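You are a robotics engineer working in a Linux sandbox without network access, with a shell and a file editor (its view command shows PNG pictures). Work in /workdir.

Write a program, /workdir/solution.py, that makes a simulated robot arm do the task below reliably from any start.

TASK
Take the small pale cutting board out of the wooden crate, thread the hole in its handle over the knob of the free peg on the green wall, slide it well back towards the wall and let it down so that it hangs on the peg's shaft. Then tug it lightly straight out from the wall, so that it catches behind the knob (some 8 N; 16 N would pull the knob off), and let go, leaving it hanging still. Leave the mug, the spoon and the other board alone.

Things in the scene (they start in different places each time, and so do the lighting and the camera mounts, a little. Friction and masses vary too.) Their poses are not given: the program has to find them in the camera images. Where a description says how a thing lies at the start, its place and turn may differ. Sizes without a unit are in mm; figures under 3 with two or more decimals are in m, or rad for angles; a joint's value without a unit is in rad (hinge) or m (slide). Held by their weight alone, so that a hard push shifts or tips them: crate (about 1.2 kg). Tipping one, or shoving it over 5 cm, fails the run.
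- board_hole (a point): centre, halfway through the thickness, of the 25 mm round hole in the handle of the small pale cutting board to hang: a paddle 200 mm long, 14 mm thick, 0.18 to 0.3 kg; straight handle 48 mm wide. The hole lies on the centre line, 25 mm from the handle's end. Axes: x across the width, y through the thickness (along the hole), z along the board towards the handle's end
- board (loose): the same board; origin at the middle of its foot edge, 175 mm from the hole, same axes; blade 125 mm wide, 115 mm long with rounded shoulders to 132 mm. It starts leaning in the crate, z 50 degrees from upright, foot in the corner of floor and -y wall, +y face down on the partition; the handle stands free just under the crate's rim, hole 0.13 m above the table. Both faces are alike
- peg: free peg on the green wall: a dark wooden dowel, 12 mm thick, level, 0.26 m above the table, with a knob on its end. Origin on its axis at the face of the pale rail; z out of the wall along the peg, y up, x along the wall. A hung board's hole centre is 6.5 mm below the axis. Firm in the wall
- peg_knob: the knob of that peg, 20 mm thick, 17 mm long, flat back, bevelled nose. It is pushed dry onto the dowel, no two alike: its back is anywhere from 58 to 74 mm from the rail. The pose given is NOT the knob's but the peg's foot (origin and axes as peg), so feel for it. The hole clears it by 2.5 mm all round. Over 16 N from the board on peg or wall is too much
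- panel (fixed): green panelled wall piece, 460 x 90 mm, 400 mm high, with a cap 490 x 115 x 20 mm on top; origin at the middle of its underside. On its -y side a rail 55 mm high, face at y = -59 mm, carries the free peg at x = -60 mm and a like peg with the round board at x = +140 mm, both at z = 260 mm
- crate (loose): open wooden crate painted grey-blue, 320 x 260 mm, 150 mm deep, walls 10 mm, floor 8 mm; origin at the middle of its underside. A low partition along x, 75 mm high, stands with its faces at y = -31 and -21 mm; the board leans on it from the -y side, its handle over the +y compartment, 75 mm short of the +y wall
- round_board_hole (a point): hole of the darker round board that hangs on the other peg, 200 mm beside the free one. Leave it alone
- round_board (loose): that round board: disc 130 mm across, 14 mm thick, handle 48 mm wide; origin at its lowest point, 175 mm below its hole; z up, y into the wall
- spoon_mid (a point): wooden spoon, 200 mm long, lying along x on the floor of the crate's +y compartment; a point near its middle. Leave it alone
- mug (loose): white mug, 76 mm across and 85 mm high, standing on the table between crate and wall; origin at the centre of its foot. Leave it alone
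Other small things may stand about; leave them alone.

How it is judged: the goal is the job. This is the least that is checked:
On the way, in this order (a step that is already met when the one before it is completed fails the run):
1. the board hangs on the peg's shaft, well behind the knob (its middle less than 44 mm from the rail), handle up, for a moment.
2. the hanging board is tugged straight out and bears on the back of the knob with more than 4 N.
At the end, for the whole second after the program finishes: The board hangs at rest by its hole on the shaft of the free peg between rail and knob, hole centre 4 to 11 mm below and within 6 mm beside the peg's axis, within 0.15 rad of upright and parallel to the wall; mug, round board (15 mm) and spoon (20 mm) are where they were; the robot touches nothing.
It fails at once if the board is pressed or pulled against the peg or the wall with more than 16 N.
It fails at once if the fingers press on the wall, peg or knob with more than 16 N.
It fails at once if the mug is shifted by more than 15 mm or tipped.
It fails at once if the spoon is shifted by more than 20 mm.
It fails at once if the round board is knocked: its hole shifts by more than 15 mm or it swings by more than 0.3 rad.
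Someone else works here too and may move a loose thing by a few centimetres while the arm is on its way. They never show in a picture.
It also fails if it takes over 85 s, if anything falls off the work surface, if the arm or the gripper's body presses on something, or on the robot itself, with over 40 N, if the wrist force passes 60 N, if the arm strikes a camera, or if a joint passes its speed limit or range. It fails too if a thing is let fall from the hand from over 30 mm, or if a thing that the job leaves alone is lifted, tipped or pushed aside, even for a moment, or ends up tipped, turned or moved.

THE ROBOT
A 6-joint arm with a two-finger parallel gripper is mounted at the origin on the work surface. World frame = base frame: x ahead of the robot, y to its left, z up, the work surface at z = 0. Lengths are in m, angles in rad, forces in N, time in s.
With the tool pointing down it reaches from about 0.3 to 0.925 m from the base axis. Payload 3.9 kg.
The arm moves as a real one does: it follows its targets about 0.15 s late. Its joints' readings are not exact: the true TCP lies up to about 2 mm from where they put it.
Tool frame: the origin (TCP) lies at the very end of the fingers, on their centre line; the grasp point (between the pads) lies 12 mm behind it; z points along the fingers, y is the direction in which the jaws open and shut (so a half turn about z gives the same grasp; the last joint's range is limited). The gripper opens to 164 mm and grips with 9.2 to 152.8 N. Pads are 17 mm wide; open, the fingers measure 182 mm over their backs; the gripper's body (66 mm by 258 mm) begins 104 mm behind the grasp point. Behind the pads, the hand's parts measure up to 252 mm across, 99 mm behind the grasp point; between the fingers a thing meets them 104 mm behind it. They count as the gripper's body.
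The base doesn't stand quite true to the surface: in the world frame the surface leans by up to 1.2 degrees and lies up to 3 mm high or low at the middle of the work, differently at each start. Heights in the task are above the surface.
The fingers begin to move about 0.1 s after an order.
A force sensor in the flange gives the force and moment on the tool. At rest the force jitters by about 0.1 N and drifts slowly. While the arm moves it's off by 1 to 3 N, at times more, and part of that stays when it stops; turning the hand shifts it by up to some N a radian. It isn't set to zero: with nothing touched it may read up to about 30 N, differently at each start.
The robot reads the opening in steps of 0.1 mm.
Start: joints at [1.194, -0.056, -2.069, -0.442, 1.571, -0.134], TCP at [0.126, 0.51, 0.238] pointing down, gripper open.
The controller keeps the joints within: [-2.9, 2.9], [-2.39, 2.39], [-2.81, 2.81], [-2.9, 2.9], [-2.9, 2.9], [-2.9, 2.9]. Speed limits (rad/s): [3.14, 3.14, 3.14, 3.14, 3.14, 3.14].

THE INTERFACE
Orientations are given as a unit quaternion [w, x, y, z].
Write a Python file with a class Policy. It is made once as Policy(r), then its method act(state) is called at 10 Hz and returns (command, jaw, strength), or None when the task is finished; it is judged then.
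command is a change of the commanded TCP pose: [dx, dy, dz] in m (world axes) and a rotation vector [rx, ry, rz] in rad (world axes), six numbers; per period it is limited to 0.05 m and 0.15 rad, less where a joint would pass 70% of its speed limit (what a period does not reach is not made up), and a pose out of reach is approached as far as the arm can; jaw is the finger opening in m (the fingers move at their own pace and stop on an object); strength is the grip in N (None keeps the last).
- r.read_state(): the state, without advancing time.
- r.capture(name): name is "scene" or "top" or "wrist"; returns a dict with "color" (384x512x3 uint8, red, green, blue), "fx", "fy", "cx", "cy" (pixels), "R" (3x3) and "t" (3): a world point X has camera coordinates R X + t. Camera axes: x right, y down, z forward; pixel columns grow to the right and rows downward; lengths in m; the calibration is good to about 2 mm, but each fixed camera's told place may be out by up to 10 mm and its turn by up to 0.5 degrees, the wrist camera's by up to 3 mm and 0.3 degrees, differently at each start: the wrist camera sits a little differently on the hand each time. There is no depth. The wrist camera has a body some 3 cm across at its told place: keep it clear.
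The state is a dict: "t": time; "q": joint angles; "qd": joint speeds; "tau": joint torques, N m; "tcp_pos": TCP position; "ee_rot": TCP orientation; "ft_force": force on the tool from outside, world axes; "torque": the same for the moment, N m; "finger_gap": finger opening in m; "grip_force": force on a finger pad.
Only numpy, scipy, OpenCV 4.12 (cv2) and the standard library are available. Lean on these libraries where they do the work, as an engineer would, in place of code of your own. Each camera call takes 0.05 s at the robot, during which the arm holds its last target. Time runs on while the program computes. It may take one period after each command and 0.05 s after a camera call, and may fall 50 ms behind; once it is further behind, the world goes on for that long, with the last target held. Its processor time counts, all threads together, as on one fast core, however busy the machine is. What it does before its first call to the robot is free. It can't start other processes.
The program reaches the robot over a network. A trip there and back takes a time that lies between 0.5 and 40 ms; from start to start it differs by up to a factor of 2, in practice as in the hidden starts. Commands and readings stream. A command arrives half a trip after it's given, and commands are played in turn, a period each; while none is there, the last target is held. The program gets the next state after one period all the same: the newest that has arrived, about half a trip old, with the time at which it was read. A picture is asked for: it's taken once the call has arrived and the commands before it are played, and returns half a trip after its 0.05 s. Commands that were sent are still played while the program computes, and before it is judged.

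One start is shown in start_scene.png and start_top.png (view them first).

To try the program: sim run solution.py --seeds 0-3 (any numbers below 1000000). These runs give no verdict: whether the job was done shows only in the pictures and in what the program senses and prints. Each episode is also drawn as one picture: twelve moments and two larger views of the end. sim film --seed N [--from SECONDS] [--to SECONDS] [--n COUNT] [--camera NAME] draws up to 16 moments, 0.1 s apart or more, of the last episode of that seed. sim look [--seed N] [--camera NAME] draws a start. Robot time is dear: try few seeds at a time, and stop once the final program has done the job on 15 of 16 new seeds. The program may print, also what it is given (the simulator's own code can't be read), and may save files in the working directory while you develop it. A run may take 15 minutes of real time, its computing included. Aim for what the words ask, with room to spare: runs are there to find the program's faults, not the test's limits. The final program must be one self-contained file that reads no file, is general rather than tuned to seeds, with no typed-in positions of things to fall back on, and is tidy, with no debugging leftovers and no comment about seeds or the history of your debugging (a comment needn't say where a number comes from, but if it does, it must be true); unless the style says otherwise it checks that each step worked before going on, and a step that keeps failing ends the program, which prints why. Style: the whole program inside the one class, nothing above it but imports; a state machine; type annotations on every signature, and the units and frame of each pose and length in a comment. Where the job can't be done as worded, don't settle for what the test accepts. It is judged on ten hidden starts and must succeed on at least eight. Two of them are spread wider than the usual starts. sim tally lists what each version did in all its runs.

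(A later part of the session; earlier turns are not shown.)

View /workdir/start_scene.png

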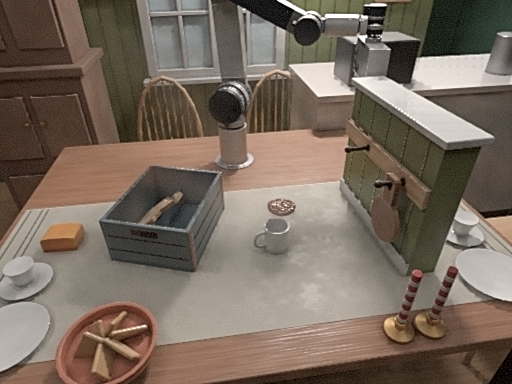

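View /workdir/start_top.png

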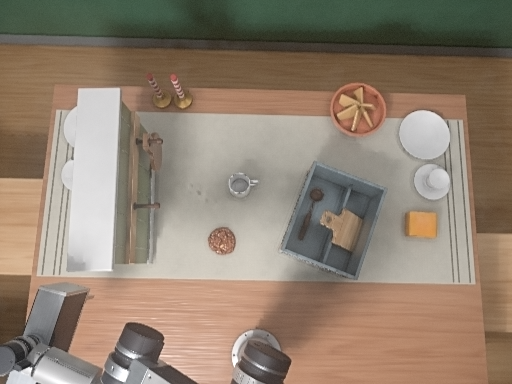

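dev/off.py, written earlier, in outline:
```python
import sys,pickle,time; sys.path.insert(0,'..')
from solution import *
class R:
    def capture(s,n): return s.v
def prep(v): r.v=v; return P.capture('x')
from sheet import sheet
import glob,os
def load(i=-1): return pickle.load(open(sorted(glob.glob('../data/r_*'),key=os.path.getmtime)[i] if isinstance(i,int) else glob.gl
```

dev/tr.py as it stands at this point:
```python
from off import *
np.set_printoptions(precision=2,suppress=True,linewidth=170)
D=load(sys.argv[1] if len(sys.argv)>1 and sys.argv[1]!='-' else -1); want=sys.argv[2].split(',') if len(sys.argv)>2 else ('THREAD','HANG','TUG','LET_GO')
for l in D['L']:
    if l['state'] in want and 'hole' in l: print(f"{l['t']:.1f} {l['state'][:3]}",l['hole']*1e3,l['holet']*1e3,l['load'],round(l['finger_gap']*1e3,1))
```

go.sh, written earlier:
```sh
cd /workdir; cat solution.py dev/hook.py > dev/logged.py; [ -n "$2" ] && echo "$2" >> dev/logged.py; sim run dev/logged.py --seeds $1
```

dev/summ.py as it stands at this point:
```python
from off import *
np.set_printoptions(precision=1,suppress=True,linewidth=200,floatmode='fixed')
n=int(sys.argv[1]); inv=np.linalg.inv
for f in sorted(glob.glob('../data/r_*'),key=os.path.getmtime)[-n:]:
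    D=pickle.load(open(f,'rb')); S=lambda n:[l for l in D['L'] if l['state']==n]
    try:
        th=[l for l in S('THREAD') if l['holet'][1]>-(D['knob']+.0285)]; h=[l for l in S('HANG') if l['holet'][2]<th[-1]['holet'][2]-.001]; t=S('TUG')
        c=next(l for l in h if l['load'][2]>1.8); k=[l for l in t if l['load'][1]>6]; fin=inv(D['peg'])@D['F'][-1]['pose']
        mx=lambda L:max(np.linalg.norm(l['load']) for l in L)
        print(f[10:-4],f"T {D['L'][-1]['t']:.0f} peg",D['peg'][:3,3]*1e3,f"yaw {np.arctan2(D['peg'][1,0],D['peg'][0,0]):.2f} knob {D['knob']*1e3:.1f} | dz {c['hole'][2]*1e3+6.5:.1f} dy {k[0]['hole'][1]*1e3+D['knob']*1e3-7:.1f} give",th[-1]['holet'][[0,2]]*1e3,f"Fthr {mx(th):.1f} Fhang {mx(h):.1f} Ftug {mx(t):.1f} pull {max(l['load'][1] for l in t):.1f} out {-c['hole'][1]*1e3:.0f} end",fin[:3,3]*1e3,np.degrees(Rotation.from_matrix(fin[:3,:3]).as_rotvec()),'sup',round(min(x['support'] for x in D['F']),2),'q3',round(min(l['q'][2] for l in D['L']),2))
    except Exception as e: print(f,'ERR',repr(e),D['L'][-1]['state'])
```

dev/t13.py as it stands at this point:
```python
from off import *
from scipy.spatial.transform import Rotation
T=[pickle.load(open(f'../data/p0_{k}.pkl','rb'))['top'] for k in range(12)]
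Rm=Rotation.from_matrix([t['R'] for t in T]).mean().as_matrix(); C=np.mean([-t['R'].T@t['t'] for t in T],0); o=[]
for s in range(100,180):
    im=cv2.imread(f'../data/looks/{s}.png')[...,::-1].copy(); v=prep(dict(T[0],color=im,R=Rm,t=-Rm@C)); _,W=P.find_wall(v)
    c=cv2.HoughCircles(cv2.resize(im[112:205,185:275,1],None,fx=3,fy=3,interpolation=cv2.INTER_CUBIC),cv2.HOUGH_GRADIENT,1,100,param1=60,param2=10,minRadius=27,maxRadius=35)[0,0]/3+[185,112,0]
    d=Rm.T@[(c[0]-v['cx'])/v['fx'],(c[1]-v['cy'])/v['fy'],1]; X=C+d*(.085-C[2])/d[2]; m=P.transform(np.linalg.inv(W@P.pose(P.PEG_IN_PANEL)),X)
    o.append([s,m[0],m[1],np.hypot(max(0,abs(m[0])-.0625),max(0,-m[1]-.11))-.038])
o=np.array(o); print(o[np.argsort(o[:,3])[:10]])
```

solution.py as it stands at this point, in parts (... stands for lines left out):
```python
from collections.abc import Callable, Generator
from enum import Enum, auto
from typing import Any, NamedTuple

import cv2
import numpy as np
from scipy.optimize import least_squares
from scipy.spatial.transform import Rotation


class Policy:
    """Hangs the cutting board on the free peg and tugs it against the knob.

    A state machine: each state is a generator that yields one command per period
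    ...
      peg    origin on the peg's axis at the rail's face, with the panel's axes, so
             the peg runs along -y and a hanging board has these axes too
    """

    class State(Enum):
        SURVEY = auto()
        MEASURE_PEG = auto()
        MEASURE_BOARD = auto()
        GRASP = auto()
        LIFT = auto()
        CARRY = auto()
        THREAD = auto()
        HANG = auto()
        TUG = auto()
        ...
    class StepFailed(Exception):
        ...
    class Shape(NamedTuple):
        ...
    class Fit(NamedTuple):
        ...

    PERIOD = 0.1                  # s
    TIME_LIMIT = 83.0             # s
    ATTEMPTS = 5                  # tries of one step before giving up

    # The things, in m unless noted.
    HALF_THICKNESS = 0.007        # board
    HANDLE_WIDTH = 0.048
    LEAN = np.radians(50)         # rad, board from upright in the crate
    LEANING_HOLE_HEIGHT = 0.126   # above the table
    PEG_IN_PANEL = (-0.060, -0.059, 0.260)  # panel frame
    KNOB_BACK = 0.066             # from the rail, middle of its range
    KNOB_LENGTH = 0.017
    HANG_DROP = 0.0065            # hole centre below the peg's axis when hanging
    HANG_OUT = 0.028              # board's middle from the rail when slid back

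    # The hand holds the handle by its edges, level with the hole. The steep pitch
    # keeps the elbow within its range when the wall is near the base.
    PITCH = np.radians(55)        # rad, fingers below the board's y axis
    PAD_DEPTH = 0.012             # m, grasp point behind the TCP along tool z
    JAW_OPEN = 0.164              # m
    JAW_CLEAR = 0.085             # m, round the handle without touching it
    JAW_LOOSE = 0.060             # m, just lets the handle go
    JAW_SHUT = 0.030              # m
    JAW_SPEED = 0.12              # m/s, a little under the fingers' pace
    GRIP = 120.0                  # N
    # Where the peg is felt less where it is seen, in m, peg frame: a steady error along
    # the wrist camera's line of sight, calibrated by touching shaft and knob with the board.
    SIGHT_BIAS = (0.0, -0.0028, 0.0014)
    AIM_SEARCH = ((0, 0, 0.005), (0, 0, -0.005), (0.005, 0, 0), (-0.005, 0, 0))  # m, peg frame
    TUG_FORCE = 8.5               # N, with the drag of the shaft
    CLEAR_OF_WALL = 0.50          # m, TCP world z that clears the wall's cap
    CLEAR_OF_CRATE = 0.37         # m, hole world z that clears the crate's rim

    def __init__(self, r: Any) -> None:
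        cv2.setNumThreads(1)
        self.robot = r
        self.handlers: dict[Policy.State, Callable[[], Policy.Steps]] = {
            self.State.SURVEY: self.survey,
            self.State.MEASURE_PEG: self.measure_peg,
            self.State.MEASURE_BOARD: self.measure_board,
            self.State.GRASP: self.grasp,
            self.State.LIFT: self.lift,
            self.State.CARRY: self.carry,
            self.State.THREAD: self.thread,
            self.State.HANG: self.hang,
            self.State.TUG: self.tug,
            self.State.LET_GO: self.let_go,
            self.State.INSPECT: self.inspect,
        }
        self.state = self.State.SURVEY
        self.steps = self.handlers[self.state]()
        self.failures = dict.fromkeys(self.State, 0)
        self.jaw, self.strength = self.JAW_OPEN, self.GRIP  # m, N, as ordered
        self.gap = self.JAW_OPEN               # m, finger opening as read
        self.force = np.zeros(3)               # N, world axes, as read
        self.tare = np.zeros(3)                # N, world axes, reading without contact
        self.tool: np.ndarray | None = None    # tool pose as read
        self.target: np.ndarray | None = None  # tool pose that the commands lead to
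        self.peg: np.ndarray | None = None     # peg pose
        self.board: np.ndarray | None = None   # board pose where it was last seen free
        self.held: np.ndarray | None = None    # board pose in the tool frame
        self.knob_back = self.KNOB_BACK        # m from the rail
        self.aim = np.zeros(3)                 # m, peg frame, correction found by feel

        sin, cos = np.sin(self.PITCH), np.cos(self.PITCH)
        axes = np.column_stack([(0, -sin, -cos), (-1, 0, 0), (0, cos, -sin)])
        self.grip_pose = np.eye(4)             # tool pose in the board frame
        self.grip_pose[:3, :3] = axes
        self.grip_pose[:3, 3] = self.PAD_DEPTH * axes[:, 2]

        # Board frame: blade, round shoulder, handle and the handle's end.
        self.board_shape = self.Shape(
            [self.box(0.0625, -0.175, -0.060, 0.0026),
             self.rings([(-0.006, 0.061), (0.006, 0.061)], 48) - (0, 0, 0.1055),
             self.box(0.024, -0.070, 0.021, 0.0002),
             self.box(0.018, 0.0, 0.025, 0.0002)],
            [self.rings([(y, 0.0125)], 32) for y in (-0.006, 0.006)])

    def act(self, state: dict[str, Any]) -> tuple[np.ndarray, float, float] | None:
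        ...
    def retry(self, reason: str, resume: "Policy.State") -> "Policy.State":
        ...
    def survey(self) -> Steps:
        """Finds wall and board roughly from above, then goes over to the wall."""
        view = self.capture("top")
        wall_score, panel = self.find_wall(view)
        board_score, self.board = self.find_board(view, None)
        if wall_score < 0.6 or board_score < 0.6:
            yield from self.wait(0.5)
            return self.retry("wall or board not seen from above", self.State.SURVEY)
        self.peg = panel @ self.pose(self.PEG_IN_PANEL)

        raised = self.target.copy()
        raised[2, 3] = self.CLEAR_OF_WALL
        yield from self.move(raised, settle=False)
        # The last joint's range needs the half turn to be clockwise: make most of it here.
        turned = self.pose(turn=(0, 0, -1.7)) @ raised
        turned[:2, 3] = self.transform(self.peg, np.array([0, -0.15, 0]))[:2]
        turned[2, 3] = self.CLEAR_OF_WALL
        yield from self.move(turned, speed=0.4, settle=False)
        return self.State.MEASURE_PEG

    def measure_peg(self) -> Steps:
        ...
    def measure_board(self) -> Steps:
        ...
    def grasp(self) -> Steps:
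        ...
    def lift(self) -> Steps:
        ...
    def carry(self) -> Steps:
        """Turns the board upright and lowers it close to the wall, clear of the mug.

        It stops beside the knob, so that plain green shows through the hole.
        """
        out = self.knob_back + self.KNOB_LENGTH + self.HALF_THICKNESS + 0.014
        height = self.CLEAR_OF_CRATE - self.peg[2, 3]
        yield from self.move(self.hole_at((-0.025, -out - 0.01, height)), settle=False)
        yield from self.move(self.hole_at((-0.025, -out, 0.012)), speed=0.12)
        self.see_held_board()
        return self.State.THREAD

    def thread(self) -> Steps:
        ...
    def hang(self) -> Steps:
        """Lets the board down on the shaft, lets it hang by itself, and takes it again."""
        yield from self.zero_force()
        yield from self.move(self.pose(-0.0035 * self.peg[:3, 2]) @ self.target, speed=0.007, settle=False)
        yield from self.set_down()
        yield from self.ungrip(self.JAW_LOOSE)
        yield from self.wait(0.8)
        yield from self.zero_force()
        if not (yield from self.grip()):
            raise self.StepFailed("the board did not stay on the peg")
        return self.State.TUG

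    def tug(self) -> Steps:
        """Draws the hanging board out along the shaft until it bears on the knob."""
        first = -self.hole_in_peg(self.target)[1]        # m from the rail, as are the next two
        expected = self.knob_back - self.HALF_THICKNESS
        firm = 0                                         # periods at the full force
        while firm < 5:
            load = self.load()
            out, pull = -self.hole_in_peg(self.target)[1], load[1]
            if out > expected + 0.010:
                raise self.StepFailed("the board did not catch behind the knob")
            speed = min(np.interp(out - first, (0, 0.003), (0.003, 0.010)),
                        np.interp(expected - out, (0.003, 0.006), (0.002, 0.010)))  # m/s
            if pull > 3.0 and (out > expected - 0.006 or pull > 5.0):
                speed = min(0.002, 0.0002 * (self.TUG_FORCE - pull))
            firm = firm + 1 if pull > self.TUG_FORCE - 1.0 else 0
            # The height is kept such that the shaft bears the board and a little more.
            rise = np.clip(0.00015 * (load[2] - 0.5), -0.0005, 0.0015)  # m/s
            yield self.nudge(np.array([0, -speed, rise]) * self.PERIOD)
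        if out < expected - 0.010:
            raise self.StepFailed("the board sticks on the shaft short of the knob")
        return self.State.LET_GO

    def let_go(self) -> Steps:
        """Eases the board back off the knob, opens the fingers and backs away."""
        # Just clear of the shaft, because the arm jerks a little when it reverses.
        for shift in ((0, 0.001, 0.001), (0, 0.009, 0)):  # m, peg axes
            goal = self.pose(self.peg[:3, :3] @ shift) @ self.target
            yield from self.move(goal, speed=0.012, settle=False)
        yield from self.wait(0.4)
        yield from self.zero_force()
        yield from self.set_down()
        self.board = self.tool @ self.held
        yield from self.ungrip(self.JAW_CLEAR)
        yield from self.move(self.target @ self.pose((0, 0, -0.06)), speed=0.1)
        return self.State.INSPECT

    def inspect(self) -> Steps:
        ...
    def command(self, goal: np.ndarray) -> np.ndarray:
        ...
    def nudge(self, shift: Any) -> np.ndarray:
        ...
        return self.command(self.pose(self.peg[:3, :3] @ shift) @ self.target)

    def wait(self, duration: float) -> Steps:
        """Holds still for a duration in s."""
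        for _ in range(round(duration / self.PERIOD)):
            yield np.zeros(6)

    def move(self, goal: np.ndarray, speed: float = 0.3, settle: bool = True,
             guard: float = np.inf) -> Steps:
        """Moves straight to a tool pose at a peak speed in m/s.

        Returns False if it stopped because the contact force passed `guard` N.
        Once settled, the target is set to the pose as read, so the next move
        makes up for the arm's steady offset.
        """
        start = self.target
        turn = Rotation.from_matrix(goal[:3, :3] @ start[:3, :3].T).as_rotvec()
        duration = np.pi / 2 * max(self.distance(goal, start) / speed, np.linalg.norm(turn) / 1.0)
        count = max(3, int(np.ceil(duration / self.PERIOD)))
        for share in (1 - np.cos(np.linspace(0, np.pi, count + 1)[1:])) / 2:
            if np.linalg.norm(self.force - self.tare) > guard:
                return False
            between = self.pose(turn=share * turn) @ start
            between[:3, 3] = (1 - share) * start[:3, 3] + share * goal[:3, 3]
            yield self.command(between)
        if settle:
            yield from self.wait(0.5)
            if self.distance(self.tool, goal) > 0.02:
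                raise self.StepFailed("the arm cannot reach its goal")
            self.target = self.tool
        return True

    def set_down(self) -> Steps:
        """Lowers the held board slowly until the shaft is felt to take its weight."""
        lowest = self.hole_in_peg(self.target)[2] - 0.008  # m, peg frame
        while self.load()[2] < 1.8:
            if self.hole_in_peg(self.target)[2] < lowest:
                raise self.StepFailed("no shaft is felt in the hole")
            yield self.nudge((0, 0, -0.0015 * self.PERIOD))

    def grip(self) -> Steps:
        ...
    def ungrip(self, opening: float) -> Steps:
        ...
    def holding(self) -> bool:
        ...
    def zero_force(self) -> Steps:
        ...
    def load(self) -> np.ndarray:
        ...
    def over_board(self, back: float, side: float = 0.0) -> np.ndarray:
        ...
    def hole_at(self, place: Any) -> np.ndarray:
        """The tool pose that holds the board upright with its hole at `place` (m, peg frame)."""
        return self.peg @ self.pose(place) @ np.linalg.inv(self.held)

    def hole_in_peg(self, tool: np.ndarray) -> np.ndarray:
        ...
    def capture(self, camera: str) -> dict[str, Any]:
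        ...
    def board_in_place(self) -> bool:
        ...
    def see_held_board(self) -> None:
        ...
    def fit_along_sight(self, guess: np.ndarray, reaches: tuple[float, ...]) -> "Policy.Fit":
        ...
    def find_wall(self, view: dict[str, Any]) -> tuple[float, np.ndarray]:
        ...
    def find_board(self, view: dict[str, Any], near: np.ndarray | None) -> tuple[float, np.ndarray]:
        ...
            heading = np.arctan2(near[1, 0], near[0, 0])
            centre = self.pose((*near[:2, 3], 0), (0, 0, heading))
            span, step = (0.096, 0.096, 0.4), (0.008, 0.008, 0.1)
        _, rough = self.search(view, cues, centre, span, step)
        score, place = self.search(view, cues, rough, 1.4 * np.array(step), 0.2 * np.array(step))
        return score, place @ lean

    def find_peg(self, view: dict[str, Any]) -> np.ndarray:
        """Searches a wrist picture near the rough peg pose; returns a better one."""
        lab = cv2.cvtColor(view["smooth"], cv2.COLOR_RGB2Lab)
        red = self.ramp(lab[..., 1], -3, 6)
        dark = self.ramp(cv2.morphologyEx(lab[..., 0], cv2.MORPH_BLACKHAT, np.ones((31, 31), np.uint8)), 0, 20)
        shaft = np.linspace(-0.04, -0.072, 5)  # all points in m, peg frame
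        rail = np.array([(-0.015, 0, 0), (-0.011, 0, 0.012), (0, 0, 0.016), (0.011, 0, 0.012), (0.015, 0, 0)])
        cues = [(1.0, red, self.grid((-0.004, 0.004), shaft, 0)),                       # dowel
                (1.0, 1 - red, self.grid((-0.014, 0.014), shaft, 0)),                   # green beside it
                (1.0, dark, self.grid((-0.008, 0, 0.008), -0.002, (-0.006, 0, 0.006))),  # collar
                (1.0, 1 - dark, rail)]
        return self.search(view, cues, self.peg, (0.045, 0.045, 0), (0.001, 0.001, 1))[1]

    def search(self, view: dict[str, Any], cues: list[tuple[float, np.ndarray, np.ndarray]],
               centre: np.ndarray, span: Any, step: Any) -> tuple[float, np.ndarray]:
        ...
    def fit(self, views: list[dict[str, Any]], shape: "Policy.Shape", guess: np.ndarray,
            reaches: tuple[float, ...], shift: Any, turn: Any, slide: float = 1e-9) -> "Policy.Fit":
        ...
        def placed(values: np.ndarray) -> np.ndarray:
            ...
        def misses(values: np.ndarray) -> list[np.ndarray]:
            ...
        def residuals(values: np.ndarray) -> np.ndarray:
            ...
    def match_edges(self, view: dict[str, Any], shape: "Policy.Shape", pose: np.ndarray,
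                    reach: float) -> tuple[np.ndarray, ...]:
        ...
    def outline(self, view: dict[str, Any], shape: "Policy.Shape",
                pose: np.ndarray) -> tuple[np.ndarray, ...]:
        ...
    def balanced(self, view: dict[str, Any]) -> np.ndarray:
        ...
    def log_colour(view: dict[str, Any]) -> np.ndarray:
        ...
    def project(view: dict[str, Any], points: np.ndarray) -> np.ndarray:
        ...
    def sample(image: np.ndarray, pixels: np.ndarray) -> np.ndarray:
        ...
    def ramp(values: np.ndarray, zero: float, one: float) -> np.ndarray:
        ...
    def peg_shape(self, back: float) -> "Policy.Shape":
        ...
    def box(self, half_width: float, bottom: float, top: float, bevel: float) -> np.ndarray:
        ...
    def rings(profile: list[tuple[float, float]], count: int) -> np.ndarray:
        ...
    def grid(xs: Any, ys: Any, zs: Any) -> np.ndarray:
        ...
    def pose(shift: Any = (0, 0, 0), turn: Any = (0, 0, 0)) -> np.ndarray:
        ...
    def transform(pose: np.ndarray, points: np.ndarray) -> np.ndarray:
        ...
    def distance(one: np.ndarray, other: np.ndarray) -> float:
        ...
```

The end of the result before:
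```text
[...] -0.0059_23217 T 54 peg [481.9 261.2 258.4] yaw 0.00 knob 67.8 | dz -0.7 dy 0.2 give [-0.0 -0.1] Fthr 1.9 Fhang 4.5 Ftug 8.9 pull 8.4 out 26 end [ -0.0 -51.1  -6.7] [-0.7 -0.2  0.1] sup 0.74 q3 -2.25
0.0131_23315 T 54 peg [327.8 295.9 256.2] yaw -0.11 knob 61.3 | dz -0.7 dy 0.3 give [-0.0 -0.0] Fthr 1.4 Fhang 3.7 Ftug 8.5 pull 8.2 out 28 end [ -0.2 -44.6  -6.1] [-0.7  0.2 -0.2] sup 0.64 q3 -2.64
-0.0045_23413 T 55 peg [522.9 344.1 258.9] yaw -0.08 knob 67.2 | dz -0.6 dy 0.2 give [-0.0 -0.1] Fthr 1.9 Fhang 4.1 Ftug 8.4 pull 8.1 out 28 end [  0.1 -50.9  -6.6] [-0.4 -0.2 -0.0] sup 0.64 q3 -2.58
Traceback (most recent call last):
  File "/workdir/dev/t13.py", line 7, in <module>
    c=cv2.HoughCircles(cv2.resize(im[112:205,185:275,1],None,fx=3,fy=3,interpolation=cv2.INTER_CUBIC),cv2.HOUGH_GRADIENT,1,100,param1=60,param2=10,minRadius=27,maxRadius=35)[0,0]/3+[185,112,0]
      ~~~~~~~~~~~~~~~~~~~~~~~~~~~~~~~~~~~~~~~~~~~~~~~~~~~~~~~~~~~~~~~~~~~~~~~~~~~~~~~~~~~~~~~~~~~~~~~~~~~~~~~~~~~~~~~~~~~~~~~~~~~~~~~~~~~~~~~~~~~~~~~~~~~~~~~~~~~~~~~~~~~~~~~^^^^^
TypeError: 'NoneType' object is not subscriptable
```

```bash
cd /workdir/dev; sed -i 's/param1=60,param2=10/param1=30,param2=5/' t13.py; python3 t13.py; cat > t14.py <<'E'
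from off import *
for f in sorted(glob.glob('../data/r_*'),key=os.path.getmtime):
    D=pickle.load(open(f,'rb')); _,h=P.find_board(prep(D['V'][0]),None); b=[x for x in D['F'] if x['state']=='MEASURE_BOARD'][-1]['pose']; print(f[-9:-4],(b-h)[:3,3]*1e3)
E
python3 t14.py
```

View /workdir/pics/film_29_148.png

```text
[[148.      0.083  -0.085  -0.018]
 [101.      0.085  -0.119  -0.013]
 [160.      0.056  -0.161   0.013]
 [117.      0.117  -0.112   0.016]
 [123.      0.114  -0.156   0.031]
 [138.      0.083  -0.176   0.032]
 [108.      0.12   -0.152   0.033]
 [150.      0.134  -0.132   0.037]
 [103.      0.14   -0.119   0.04 ]
 [114.      0.08   -0.192   0.046]]
21767 [-3.412 -2.592 -2.001]
21961 [-3.336 -2.665 -2.221]
22143 [ 4.589  8.515 -0.837]
22145 [ 2.05  -4.126 -3.112]
22150 [ 7.994 -2.681  3.433]
22152 [-2.524 -0.024  8.114]
22289 [2.197 1.514 2.335]
22291 [3.16  4.533 2.73 ]
22294 [-7.153 -7.923  5.136]
22296 [ 7.986 -3.012  1.251]
22411 [13.29  -2.855 -1.07 ]
22487 [ 1.52  -8.507  7.078]
23121 [5.988 4.454 0.377]
23217 [-6.664  2.134  4.716]
23315 [-5.023 -5.932  3.782]
23413 [ 0.324 12.518  6.105]
```

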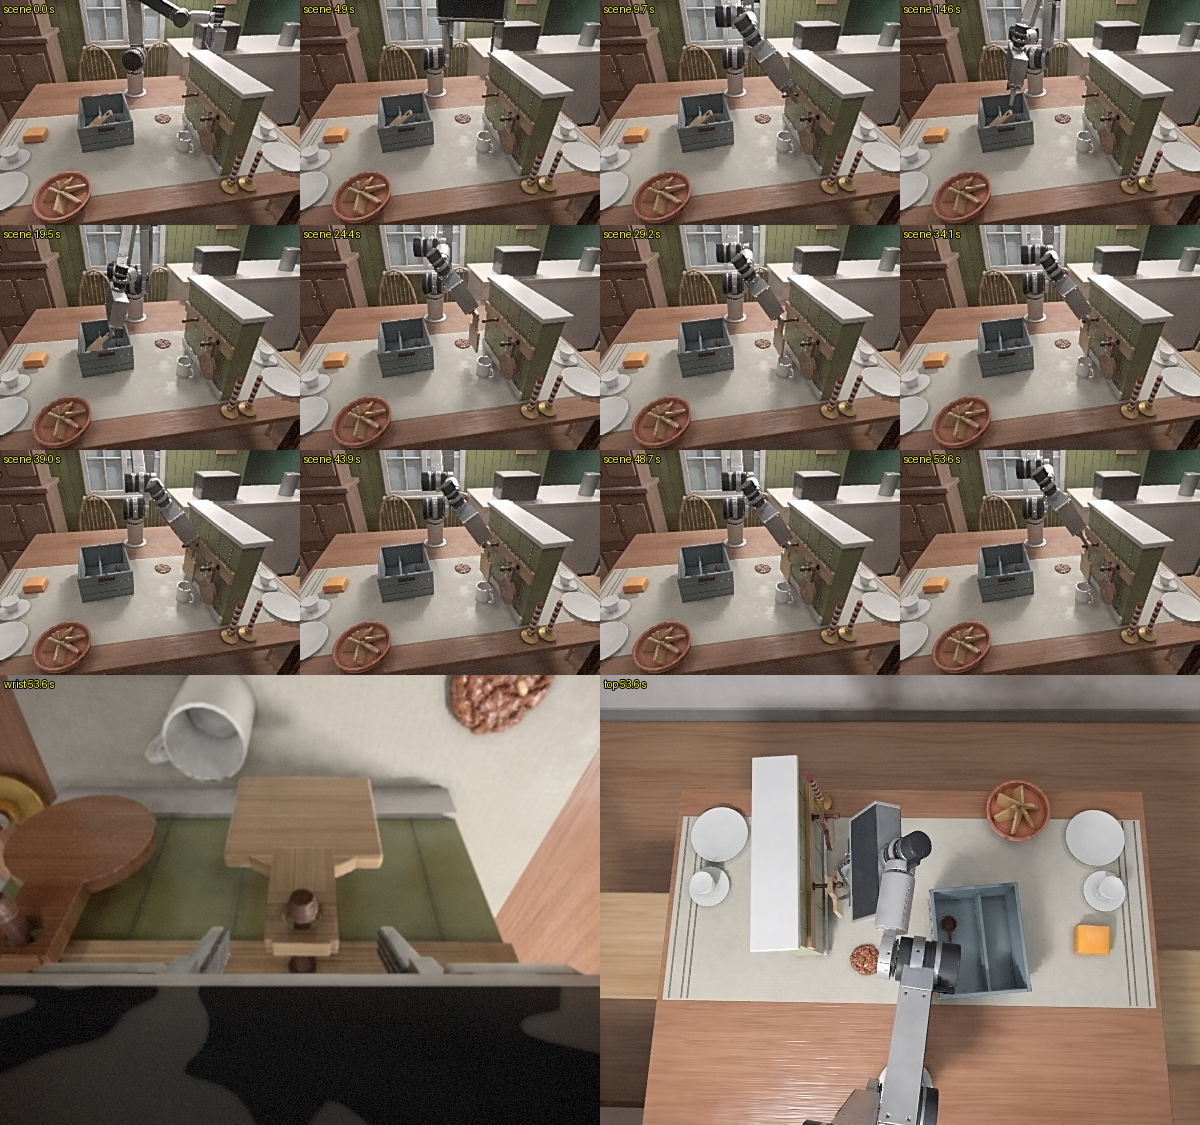

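```bash
cd /workdir/dev; cat > t15.py <<'E'
from off import *
D=load(sys.argv[1]); ims=[]
xs=np.arange(-.02,.18,.0004); ys=np.arange(-.02,-.17,-.0004)
for i in [int(a) for a in sys.argv[2:]]:
    v=D['V'][i]; X=np.stack([*np.meshgrid(xs,ys),np.full((len(ys),len(xs)),-.175-.0014)],-1)
    im=P.sample(v['color'],P.project(v,P.transform(D['peg'],X))).copy()
    for x in np.arange(0,.18,.02): im[:,int((x+.02)/.0004)][::4]=(255,0,0)
    for y in np.arange(0,.15,.02): im[int(y/.0004),::4]=(255,0,0)
    ims.append(im)
sheet(ims,'../pics/a.png',3)
E
python3 t15.py 23121 1 2 3 10 11 13; python3 tr.py 23121 TUG | awk 'NR%3==0' | cut -c1-100
```

View /workdir/pics/a.png

```text
41.2 TUG [ -0.03 -26.61  -6.88] [ -0.05 -27.78  -6.9 ] [ 0.23  0.12 -0.07] 47.2
41.5 TUG [ -0.14 -27.21  -7.  ] [ -0.05 -29.9   -6.76] [-0.02  2.17  5.74] 47.2
41.8 TUG [ -0.26 -29.37  -7.03] [ -0.05 -32.9   -6.53] [0.18 1.78 5.05] 47.2
42.1 TUG [ -0.38 -32.62  -7.05] [ -0.05 -35.9   -6.37] [-0.8   2.27  3.44] 47.2
42.4 TUG [ -0.38 -36.45  -7.04] [ -0.05 -38.9   -6.31] [0.12 1.65 1.16] 47.2
42.7 TUG [ -0.36 -39.63  -7.01] [ -0.05 -41.9   -6.39] [ 0.09  0.73 -2.68] 47.2
43.0 TUG [ -0.18 -42.54  -6.76] [ -0.05 -44.9   -6.54] [-0.01  1.21 -2.59] 47.2
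43.3 TUG [ -0.17 -45.36  -6.77] [ -0.05 -47.9   -6.69] [-0.21  1.08 -2.94] 47.2
43.6 TUG [ -0.07 -48.32  -6.78] [ -0.05 -50.9   -6.83] [-0.35  0.62 -2.72] 47.2
43.9 TUG [ -0.04 -51.24  -6.84] [ -0.05 -53.9   -6.95] [-0.71  1.04 -1.98] 47.2
44.2 TUG [ -0.02 -54.01  -6.89] [ -0.05 -55.64  -7.09] [-0.45  1.69 -2.52] 47.2
44.5 TUG [ -0.04 -55.66  -7.09] [ -0.05 -56.37  -7.22] [-0.79  1.3  -2.49] 47.2
44.8 TUG [ -0.03 -56.39  -7.22] [ -0.05 -56.97  -7.35] [-0.55  1.18 -1.83] 47.2
45.1 TUG [  0.02 -56.97  -7.27] [ -0.05 -57.57  -7.43] [-0.36  1.31 -1.13] 47.2
45.4 TUG [  0.02 -57.54  -7.29] [ -0.05 -58.17  -7.48] [-0.25  1.37 -0.61] 47.2
45.7 TUG [ -0.03 -57.74  -7.3 ] [ -0.05 -58.49  -7.54] [ 1.07  5.83 -1.04] 47.2
46.0 TUG [ -0.06 -57.76  -7.29] [ -0.05 -58.59  -7.63] [ 1.68  7.19 -1.71] 47.2
46.3 TUG [ -0.05 -57.77  -7.29] [ -0.05 -58.66  -7.73] [ 1.53  7.55 -1.99] 47.2
46.6 TUG [ -0.05 -57.77  -7.29] [ -0.05 -58.7   -7.84] [ 1.32  7.99 -2.07] 47.2
```

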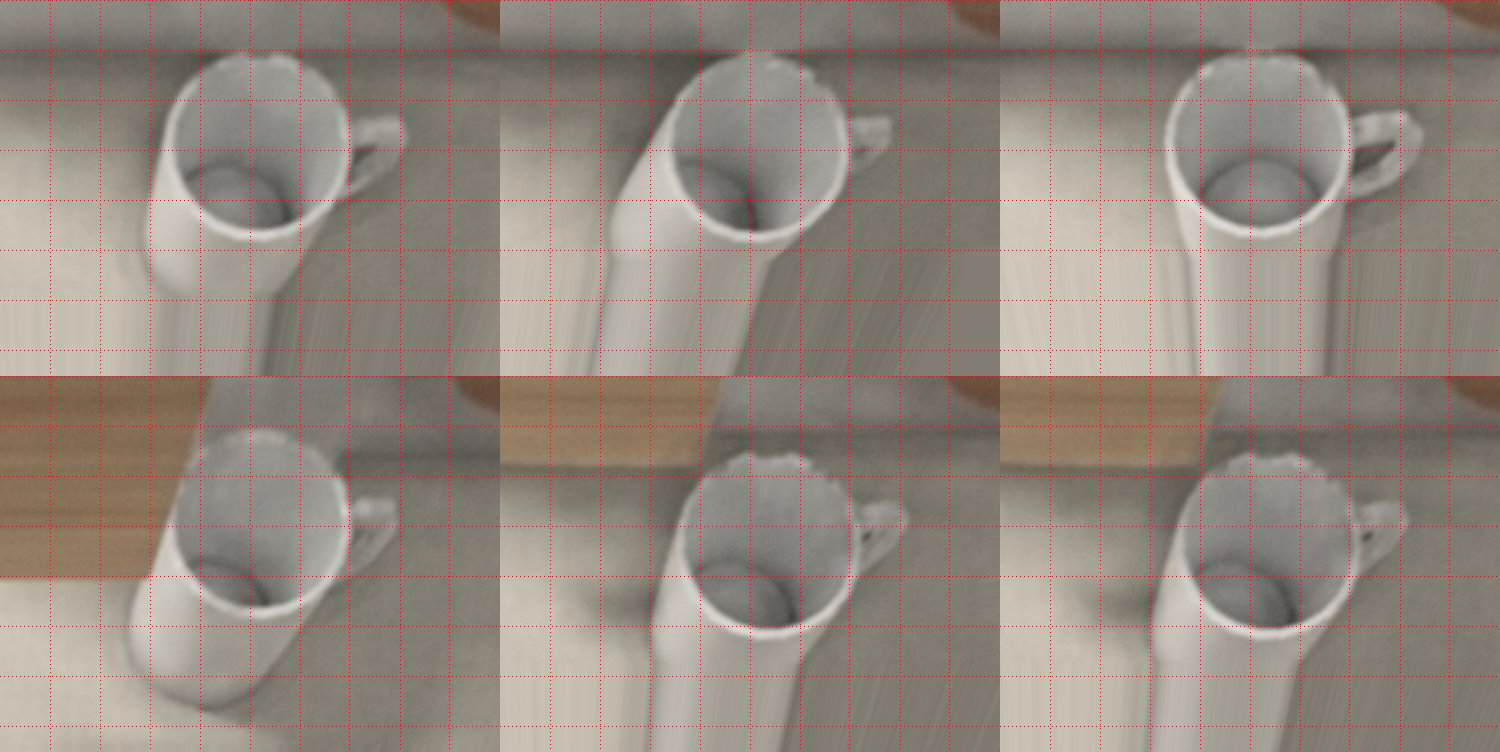

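```bash
cd /workdir; python3 - <<'E'
s=open('solution.py').read()
def rep(a,b):
    global s
    assert s.count(a)==1,a
    s=s.replace(a,b)
rep("        self.peg = panel @ self.pose(self.PEG_IN_PANEL)\n","        self.peg = panel @ self.pose(self.PEG_IN_PANEL)\n        self.mug = self.find_mug(view)\n")
rep("        self.knob_back = self.KNOB_BACK  ","        self.mug: np.ndarray | None = None     # m, peg frame, if it stands near the wall\n        self.knob_back = self.KNOB_BACK  ")
rep("    HANDLE_WIDTH = 0.048\n","    HALF_WIDTH = 0.0625\n    HOLE_TO_FOOT = 0.175\n    HANDLE_WIDTH = 0.048\n")
rep("    HANG_DROP =","    MUG_RADIUS = 0.038\n    MUG_HEIGHT = 0.085            # level with the board's foot while it is threaded\n    HANG_DROP =")
rep("self.box(0.0625, -0.175, -0.060, 0.0026)","self.box(self.HALF_WIDTH, -self.HOLE_TO_FOOT, -0.060, 0.0026)")
rep('''        """Turns the board upright and lowers it close to the wall, clear of the mug.
''','''        """Turns the board upright, carries it high over the mug and lowers it at the wall.
''')
rep('''        yield from self.move(self.hole_at((-0.025, -out - 0.01, height)), settle=False)
''','''        self.roll = self.roll_past_mug(out + self.HALF_THICKNESS)
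        if abs(self.roll) > 0.4:  # too far to swing: upright, the foot passes over the rim
            self.roll = 0.0
        yield from self.move(self.hole_at((-0.025, -out - 0.01, height)), settle=False)
''')
rep("        self.aim = np.zeros(3) ","        self.roll = 0.0                        # rad, held board about the peg's y axis\n        self.aim = np.zeros(3) ")
rep('''        """The tool pose that holds the board upright with its hole at `place` (m, peg frame)."""
        return self.peg @ self.pose(place) @ np.linalg.inv(self.held)
''','''        """The tool pose that holds the board along the wall, hole at `place` (m, peg frame)."""
        return self.peg @ self.pose(place, (0, self.roll, 0)) @ np.linalg.inv(self.held)

    def roll_past_mug(self, out: float) -> float:
        """The roll (rad) that keeps the board's foot off the mug up to `out` m from the rail."""
        if self.mug is None:
            return 0.0
        radius, beyond = self.MUG_RADIUS + 0.012, max(0.0, -self.mug[1] - out)  # m
        if beyond >= radius:
            return 0.0
        overlap = self.HALF_WIDTH + np.sqrt(radius ** 2 - beyond ** 2) - abs(self.mug[0])  # m
        return float(np.sign(self.mug[0]) * max(0.0, overlap) / self.HOLE_TO_FOOT)
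''')
rep('''    def set_down(self)''','''    def roll_to(self, roll: float) -> Steps:
        """Turns the held board about its hole to a roll in rad."""
        if roll != self.roll:
            turned = self.target @ self.held @ self.pose(turn=(0, roll - self.roll, 0))
            self.roll = roll
            yield from self.move(turned @ np.linalg.inv(self.held), spin=0.25)

    def set_down(self)''')
rep('''speed: float = 0.3, settle: bool = True,
             guard: float = np.inf) -> Steps:
        """Moves straight to a tool pose at a peak speed in m/s.''','''speed: float = 0.3, spin: float = 1.0,
             settle: bool = True, guard: float = np.inf) -> Steps:
        """Moves straight to a tool pose, at no more than `speed` m/s and `spin` rad/s.''')
rep("np.linalg.norm(turn) / 1.0","np.linalg.norm(turn) / spin")
rep('''takes it again."""
''','''takes it again."""
        yield from self.roll_to(0.0)
''')
rep('''until it bears on the knob."""
''','''until it bears on the knob."""
        roll = self.roll_past_mug(self.knob_back)
        yield from self.roll_to(float(np.clip(roll, -self.TUG_ROLL, self.TUG_ROLL)))
''')
rep("    CLEAR_OF_WALL =","    TUG_ROLL = 0.13               # rad, most that the hanging board is swung from the mug\n    CLEAR_OF_WALL =")
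rep('''        for shift in ((0, 0.001, 0.001), (0, 0.009, 0)):  # m, peg axes
            goal = self.pose(self.peg[:3, :3] @ shift) @ self.target
            yield from self.move(goal, speed=0.012, settle=False)
        yield from self.wait(0.4)
''','''        back = -self.hole_in_peg(self.target)[1] - self.HANG_OUT - 0.006  # m
        for shift in ((0, 0.001, 0.0015), (0, back, 0)):  # m, peg axes
            goal = self.pose(self.peg[:3, :3] @ shift) @ self.target
            yield from self.move(goal, speed=0.03, settle=False)
        yield from self.roll_to(0.0)
        yield from self.wait(0.3)
''')
rep('"""Eases the board back off the knob,','"""Slides the board back off the knob,')
rep('''    def find_peg(''','''    def find_mug(self, view: dict[str, Any]) -> np.ndarray | None:
        """Searches the top picture before the peg for the mug's rim; m, peg frame, or None."""
        red, green, blue = cv2.split(self.balanced(view))
        ridge = cv2.morphologyEx(green, cv2.MORPH_TOPHAT, np.ones((5, 5), np.uint8))
        edges = cv2.morphologyEx(green, cv2.MORPH_GRADIENT, np.ones((3, 3), np.uint8))
        grey = self.ramp(np.abs(red - blue), 0.25, 0.12)
        angles = np.linspace(0, 2 * np.pi, 24, endpoint=False)
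        circle = np.column_stack([np.cos(angles), np.sin(angles), np.zeros(24)])
        cues = [(1.0, grey * self.ramp(ridge, 0.01, 0.08), (self.MUG_RADIUS - 0.002) * circle),
                (0.5, grey * self.ramp(edges, 0.03, 0.12), self.MUG_RADIUS * circle)]
        centre = self.peg @ self.pose((0, -0.14, self.MUG_HEIGHT - self.PEG_IN_PANEL[2]))
        score, rim = self.search(view, cues, centre, (0.2, 0.09, 0), (0.002, 0.002, 1))
        return (np.linalg.inv(self.peg) @ rim)[:3, 3] if score > 0.55 else None

    def find_peg(''')
open('solution.py','w').write(s)
E
cd dev; cat > t16.py <<'E'
exec(open('t13.py').read().replace("    o.append([s,m[0],m[1],","    P.peg=W@P.pose(P.PEG_IN_PANEL); q=P.find_mug(v); P.mug=q; print(s,m[:2],round(SC[0],2),None if q is None else q[:2],round(P.roll_past_mug(.111),2),round(P.roll_past_mug(.066),2)) if (q is not None or (m[0]<.2 and m[1]>-.23)) else LO.append(SC[0])\n    o.append([s,m[0],m[1],").replace("from scipy","SC=[0];LO=[];og=P.search\ndef sp(*a):\n    x=og(*a);SC[0]=x[0];return x\nP.search=sp\nfrom scipy"))
print(np.sort(LO))
E
python3 t16.py
```

```text
100 [ 0.183 -0.155] 0.93 [ 0.182 -0.156] 0.0 0.0
101 [ 0.085 -0.119] 0.93 [ 0.082 -0.122] 0.17 0.0
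103 [ 0.14  -0.119] 0.87 [ 0.158 -0.112] 0.0 0.0
104 [ 0.151 -0.116] 0.98 [ 0.158 -0.108] 0.0 0.0
105 [ 0.146 -0.237] 0.67 [ 0.144 -0.23 ] 0.0 0.0
106 [ 0.103 -0.236] 0.83 [ 0.098 -0.23 ] 0.0 0.0
108 [ 0.12  -0.152] 0.97 [ 0.122 -0.152] 0.0 0.0
110 [ 0.184 -0.232] 0.92 [ 0.182 -0.23 ] 0.0 0.0
114 [ 0.08  -0.192] 0.93 [ 0.08 -0.19] 0.0 0.0
117 [ 0.117 -0.112] 0.84 [ 0.114 -0.108] 0.0 0.0
118 [ 0.143 -0.162] 0.86 [ 0.136 -0.166] 0.0 0.0
120 [ 0.074 -0.212] 0.92 [ 0.076 -0.21 ] 0.0 0.0
121 [ 0.206 -0.241] 0.71 [ 0.2  -0.23] 0.0 0.0
123 [ 0.114 -0.156] 0.97 [ 0.124 -0.146] 0.0 0.0
125 [ 0.107 -0.202] 0.97 [ 0.104 -0.198] 0.0 0.0
127 [ 0.146 -0.212] 0.99 [ 0.144 -0.214] 0.0 0.0
130 [ 0.213 -0.152] 0.82 [ 0.2   -0.158] 0.0 0.0
132 [ 0.176 -0.125] 0.98 [ 0.176 -0.124] 0.0 0.0
134 [ 0.195 -0.167] 0.91 [ 0.194 -0.17 ] 0.0 0.0
135 [ 0.082 -0.206] 0.85 [ 0.084 -0.204] 0.0 0.0
136 [ 0.178 -0.224] 0.92 [ 0.174 -0.224] 0.0 0.0
137 [ 0.195 -0.057] 0.37 None 0.0 0.0
138 [ 0.083 -0.176] 0.88 [ 0.082 -0.174] 0.0 0.0
141 [ 0.085 -0.222] 0.94 [ 0.082 -0.218] 0.0 0.0
144 [ 0.149 -0.157] 0.87 [ 0.146 -0.156] 0.0 0.0
145 [ 0.204 -0.181] 0.93 [ 0.2  -0.18] 0.0 0.0
148 [ 0.083 -0.085] 0.94 [ 0.078 -0.082] 0.2 0.18
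150 [ 0.134 -0.132] 0.9 [ 0.132 -0.13 ] 0.0 0.0
152 [ 0.164 -0.119] 0.91 [ 0.164 -0.122] 0.0 0.0
153 [ 0.121 -0.191] 0.98 [ 0.118 -0.188] 0.0 0.0
154 [ 0.153 -0.171] 0.93 [ 0.152 -0.17 ] 0.0 0.0
160 [ 0.056 -0.161] 0.87 [ 0.078 -0.156] 0.04 0.0
161 [ 0.157 -0.145] 0.96 [ 0.154 -0.146] 0.0 0.0
163 [ 0.122 -0.209] 0.96 [ 0.122 -0.206] 0.0 0.0
167 [ 0.199 -0.177] 0.85 [ 0.198 -0.178] 0.0 0.0
169 [ 0.194 -0.108] 0.81 [ 0.194 -0.11 ] 0.0 0.0
170 [ 0.061 -0.226] 0.91 [ 0.06  -0.226] 0.0 0.0
176 [ 0.048 -0.197] 0.86 [ 0.064 -0.188] 0.0 0.0
177 [ 0.135 -0.17 ] 0.85 [ 0.13  -0.168] 0.0 0.0
178 [ 0.153 -0.165] 0.88 [ 0.148 -0.166] 0.0 0.0
[[148.      0.083  -0.085  -0.018]
 [101.      0.085  -0.119  -0.013]
 [160.      0.056  -0.161   0.013]
 [117.      0.117  -0.112   0.016]
 [123.      0.114  -0.156   0.031]
 [138.      0.083  -0.176   0.032]
 [108.      0.12   -0.152   0.033]
 [150.      0.134  -0.132   0.037]
 [103.      0.14   -0.119   0.04 ]
 [114.      0.08   -0.192   0.046]]
[0.112 0.12  0.143 0.158 0.161 0.163 0.168 0.185 0.189 0.191 0.193 0.202 0.209 0.215 0.217 0.228 0.234 0.243 0.249 0.258 0.264 0.276 0.287 0.292 0.315 0.321 0.325 0.325
 0.328 0.338 0.339 0.34  0.368 0.386 0.403 0.405 0.412 0.417 0.493 0.543]
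```

```bash
cd /workdir; sed -i 's/if score > 0.55 else None/if score > 0.65 else None/' solution.py; cd dev; cat > t17.py <<'E'
exec(open('t13.py').read().split('for s in')[0])
for s in range(100,180):
    im=cv2.imread(f'../data/looks/{s}.png')[...,::-1].copy(); v=prep(dict(T[0],color=im,R=Rm,t=-Rm@C)); _,W=P.find_wall(v); _,H=P.find_board(v,None)
    K=P.pose((*H[:2,3],0),(0,0,np.arctan2(H[1,0],H[0,0]))); X=P.transform(np.linalg.inv(W@P.pose(P.PEG_IN_PANEL))@K,P.grid(np.linspace(-.18,.18,40),.11,0))
    o.append([s,np.hypot(np.maximum(0,abs(X[:,0]+.012)-.075),np.maximum(0,-X[:,1]-.13)).min()])
o=np.array(o); print(o[np.argsort(o[:,1])[:6]])
E
python3 t17.py; bash go.sh 148-148 "VERBOSE=False";  python3 t15.py -1 1 10 13 2>/dev/null || python3 t15.py $(ls -t ../data/r_* | head -1 | sed 's/.*_//; s/.pkl//') 1 10 13; bash go.sh 101-101 "VERBOSE=False"; bash go.sh 12-12 "$(cat /tmp/inj1; echo 'AIM=[0,0,0]'; echo 'Policy.done=True; Policy.SIGHT_BIAS=(-0.006,-0.0028,0.0014-0.006)')"; python3 summ.py 3
```

View /workdir/pics/a.png

```text
[[163.      0.058]
 [172.      0.08 ]
 [131.      0.102]
 [173.      0.105]
 [135.      0.114]
 [129.      0.118]]
seed 148: ran (59.03 s, 0.33 s of it while the program computed)
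  peaks (forces smoothed over 0.04 s; joint_speed as a share of its limit): {'wrist_N': 8.56, 'joint_speed': 0.3}
  printed:
    The board hangs still on the peg.
    /workdir/data/r_0.0065_23821.pkl knob 66.1 peg [0.57 0.25 0.27]
seed 148 drawn, picture: /workdir/pics/film_33_148.png
1 run
seed 101: ran (55.98 s, 0.32 s of it while the program computed)
  peaks (forces smoothed over 0.04 s; joint_speed as a share of its limit): {'wrist_N': 7.23, 'joint_speed': 0.29}
  printed:
    The board hangs still on the peg.
    /workdir/data/r_-0.0312_23932.pkl knob 59.5 peg [0.55 0.28 0.26]
seed 101 drawn, picture: /workdir/pics/film_34_101.png
1 run
seed 12: ran (50.32 s, 0.23 s of it while the program computed)
  peaks (forces smoothed over 0.04 s; joint_speed as a share of its limit): {'wrist_N': 7.72, 'joint_speed': 0.26}
  printed:
    THREAD: the hole caught on the knob; trying again
    THREAD: the hole caught on the knob; trying again
    THREAD: the hole caught on the knob; trying again
    THREAD: the hole caught on the knob; trying again
    Stopped in THREAD: the hole caught on the knob (5 tries)
    /workdir/data/r_0.0119_24030.pkl knob 70.6 peg [0.44 0.38 0.25]
seed 12 drawn, picture: /workdir/pics/film_35_12.png
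1 run
0.0065_23821 T 58 peg [572.4 248.9 267.1] yaw 0.06 knob 66.1 | dz 0.1 dy 1.1 give [-0.1 -0.1] Fthr 1.5 Fhang 3.4 Ftug 8.4 pull 7.7 out 27 end [  0.7 -32.8  -6.4] [0.9 0.9 0.2] sup 0.72 q3 -2.43
-0.0312_23932 T 55 peg [550.4 279.4 260.1] yaw 0.03 knob 59.5 | dz -0.4 dy -0.6 give [-0.1 -0.1] Fthr 1.4 Fhang 3.5 Ftug 8.5 pull 8.4 out 26 end [  0.0 -32.9  -6.4] [-0.2 -0.7 -0.0] sup 0.74 q3 -2.37
../data/r_0.0119_24030.pkl ERR StopIteration() THREAD
```

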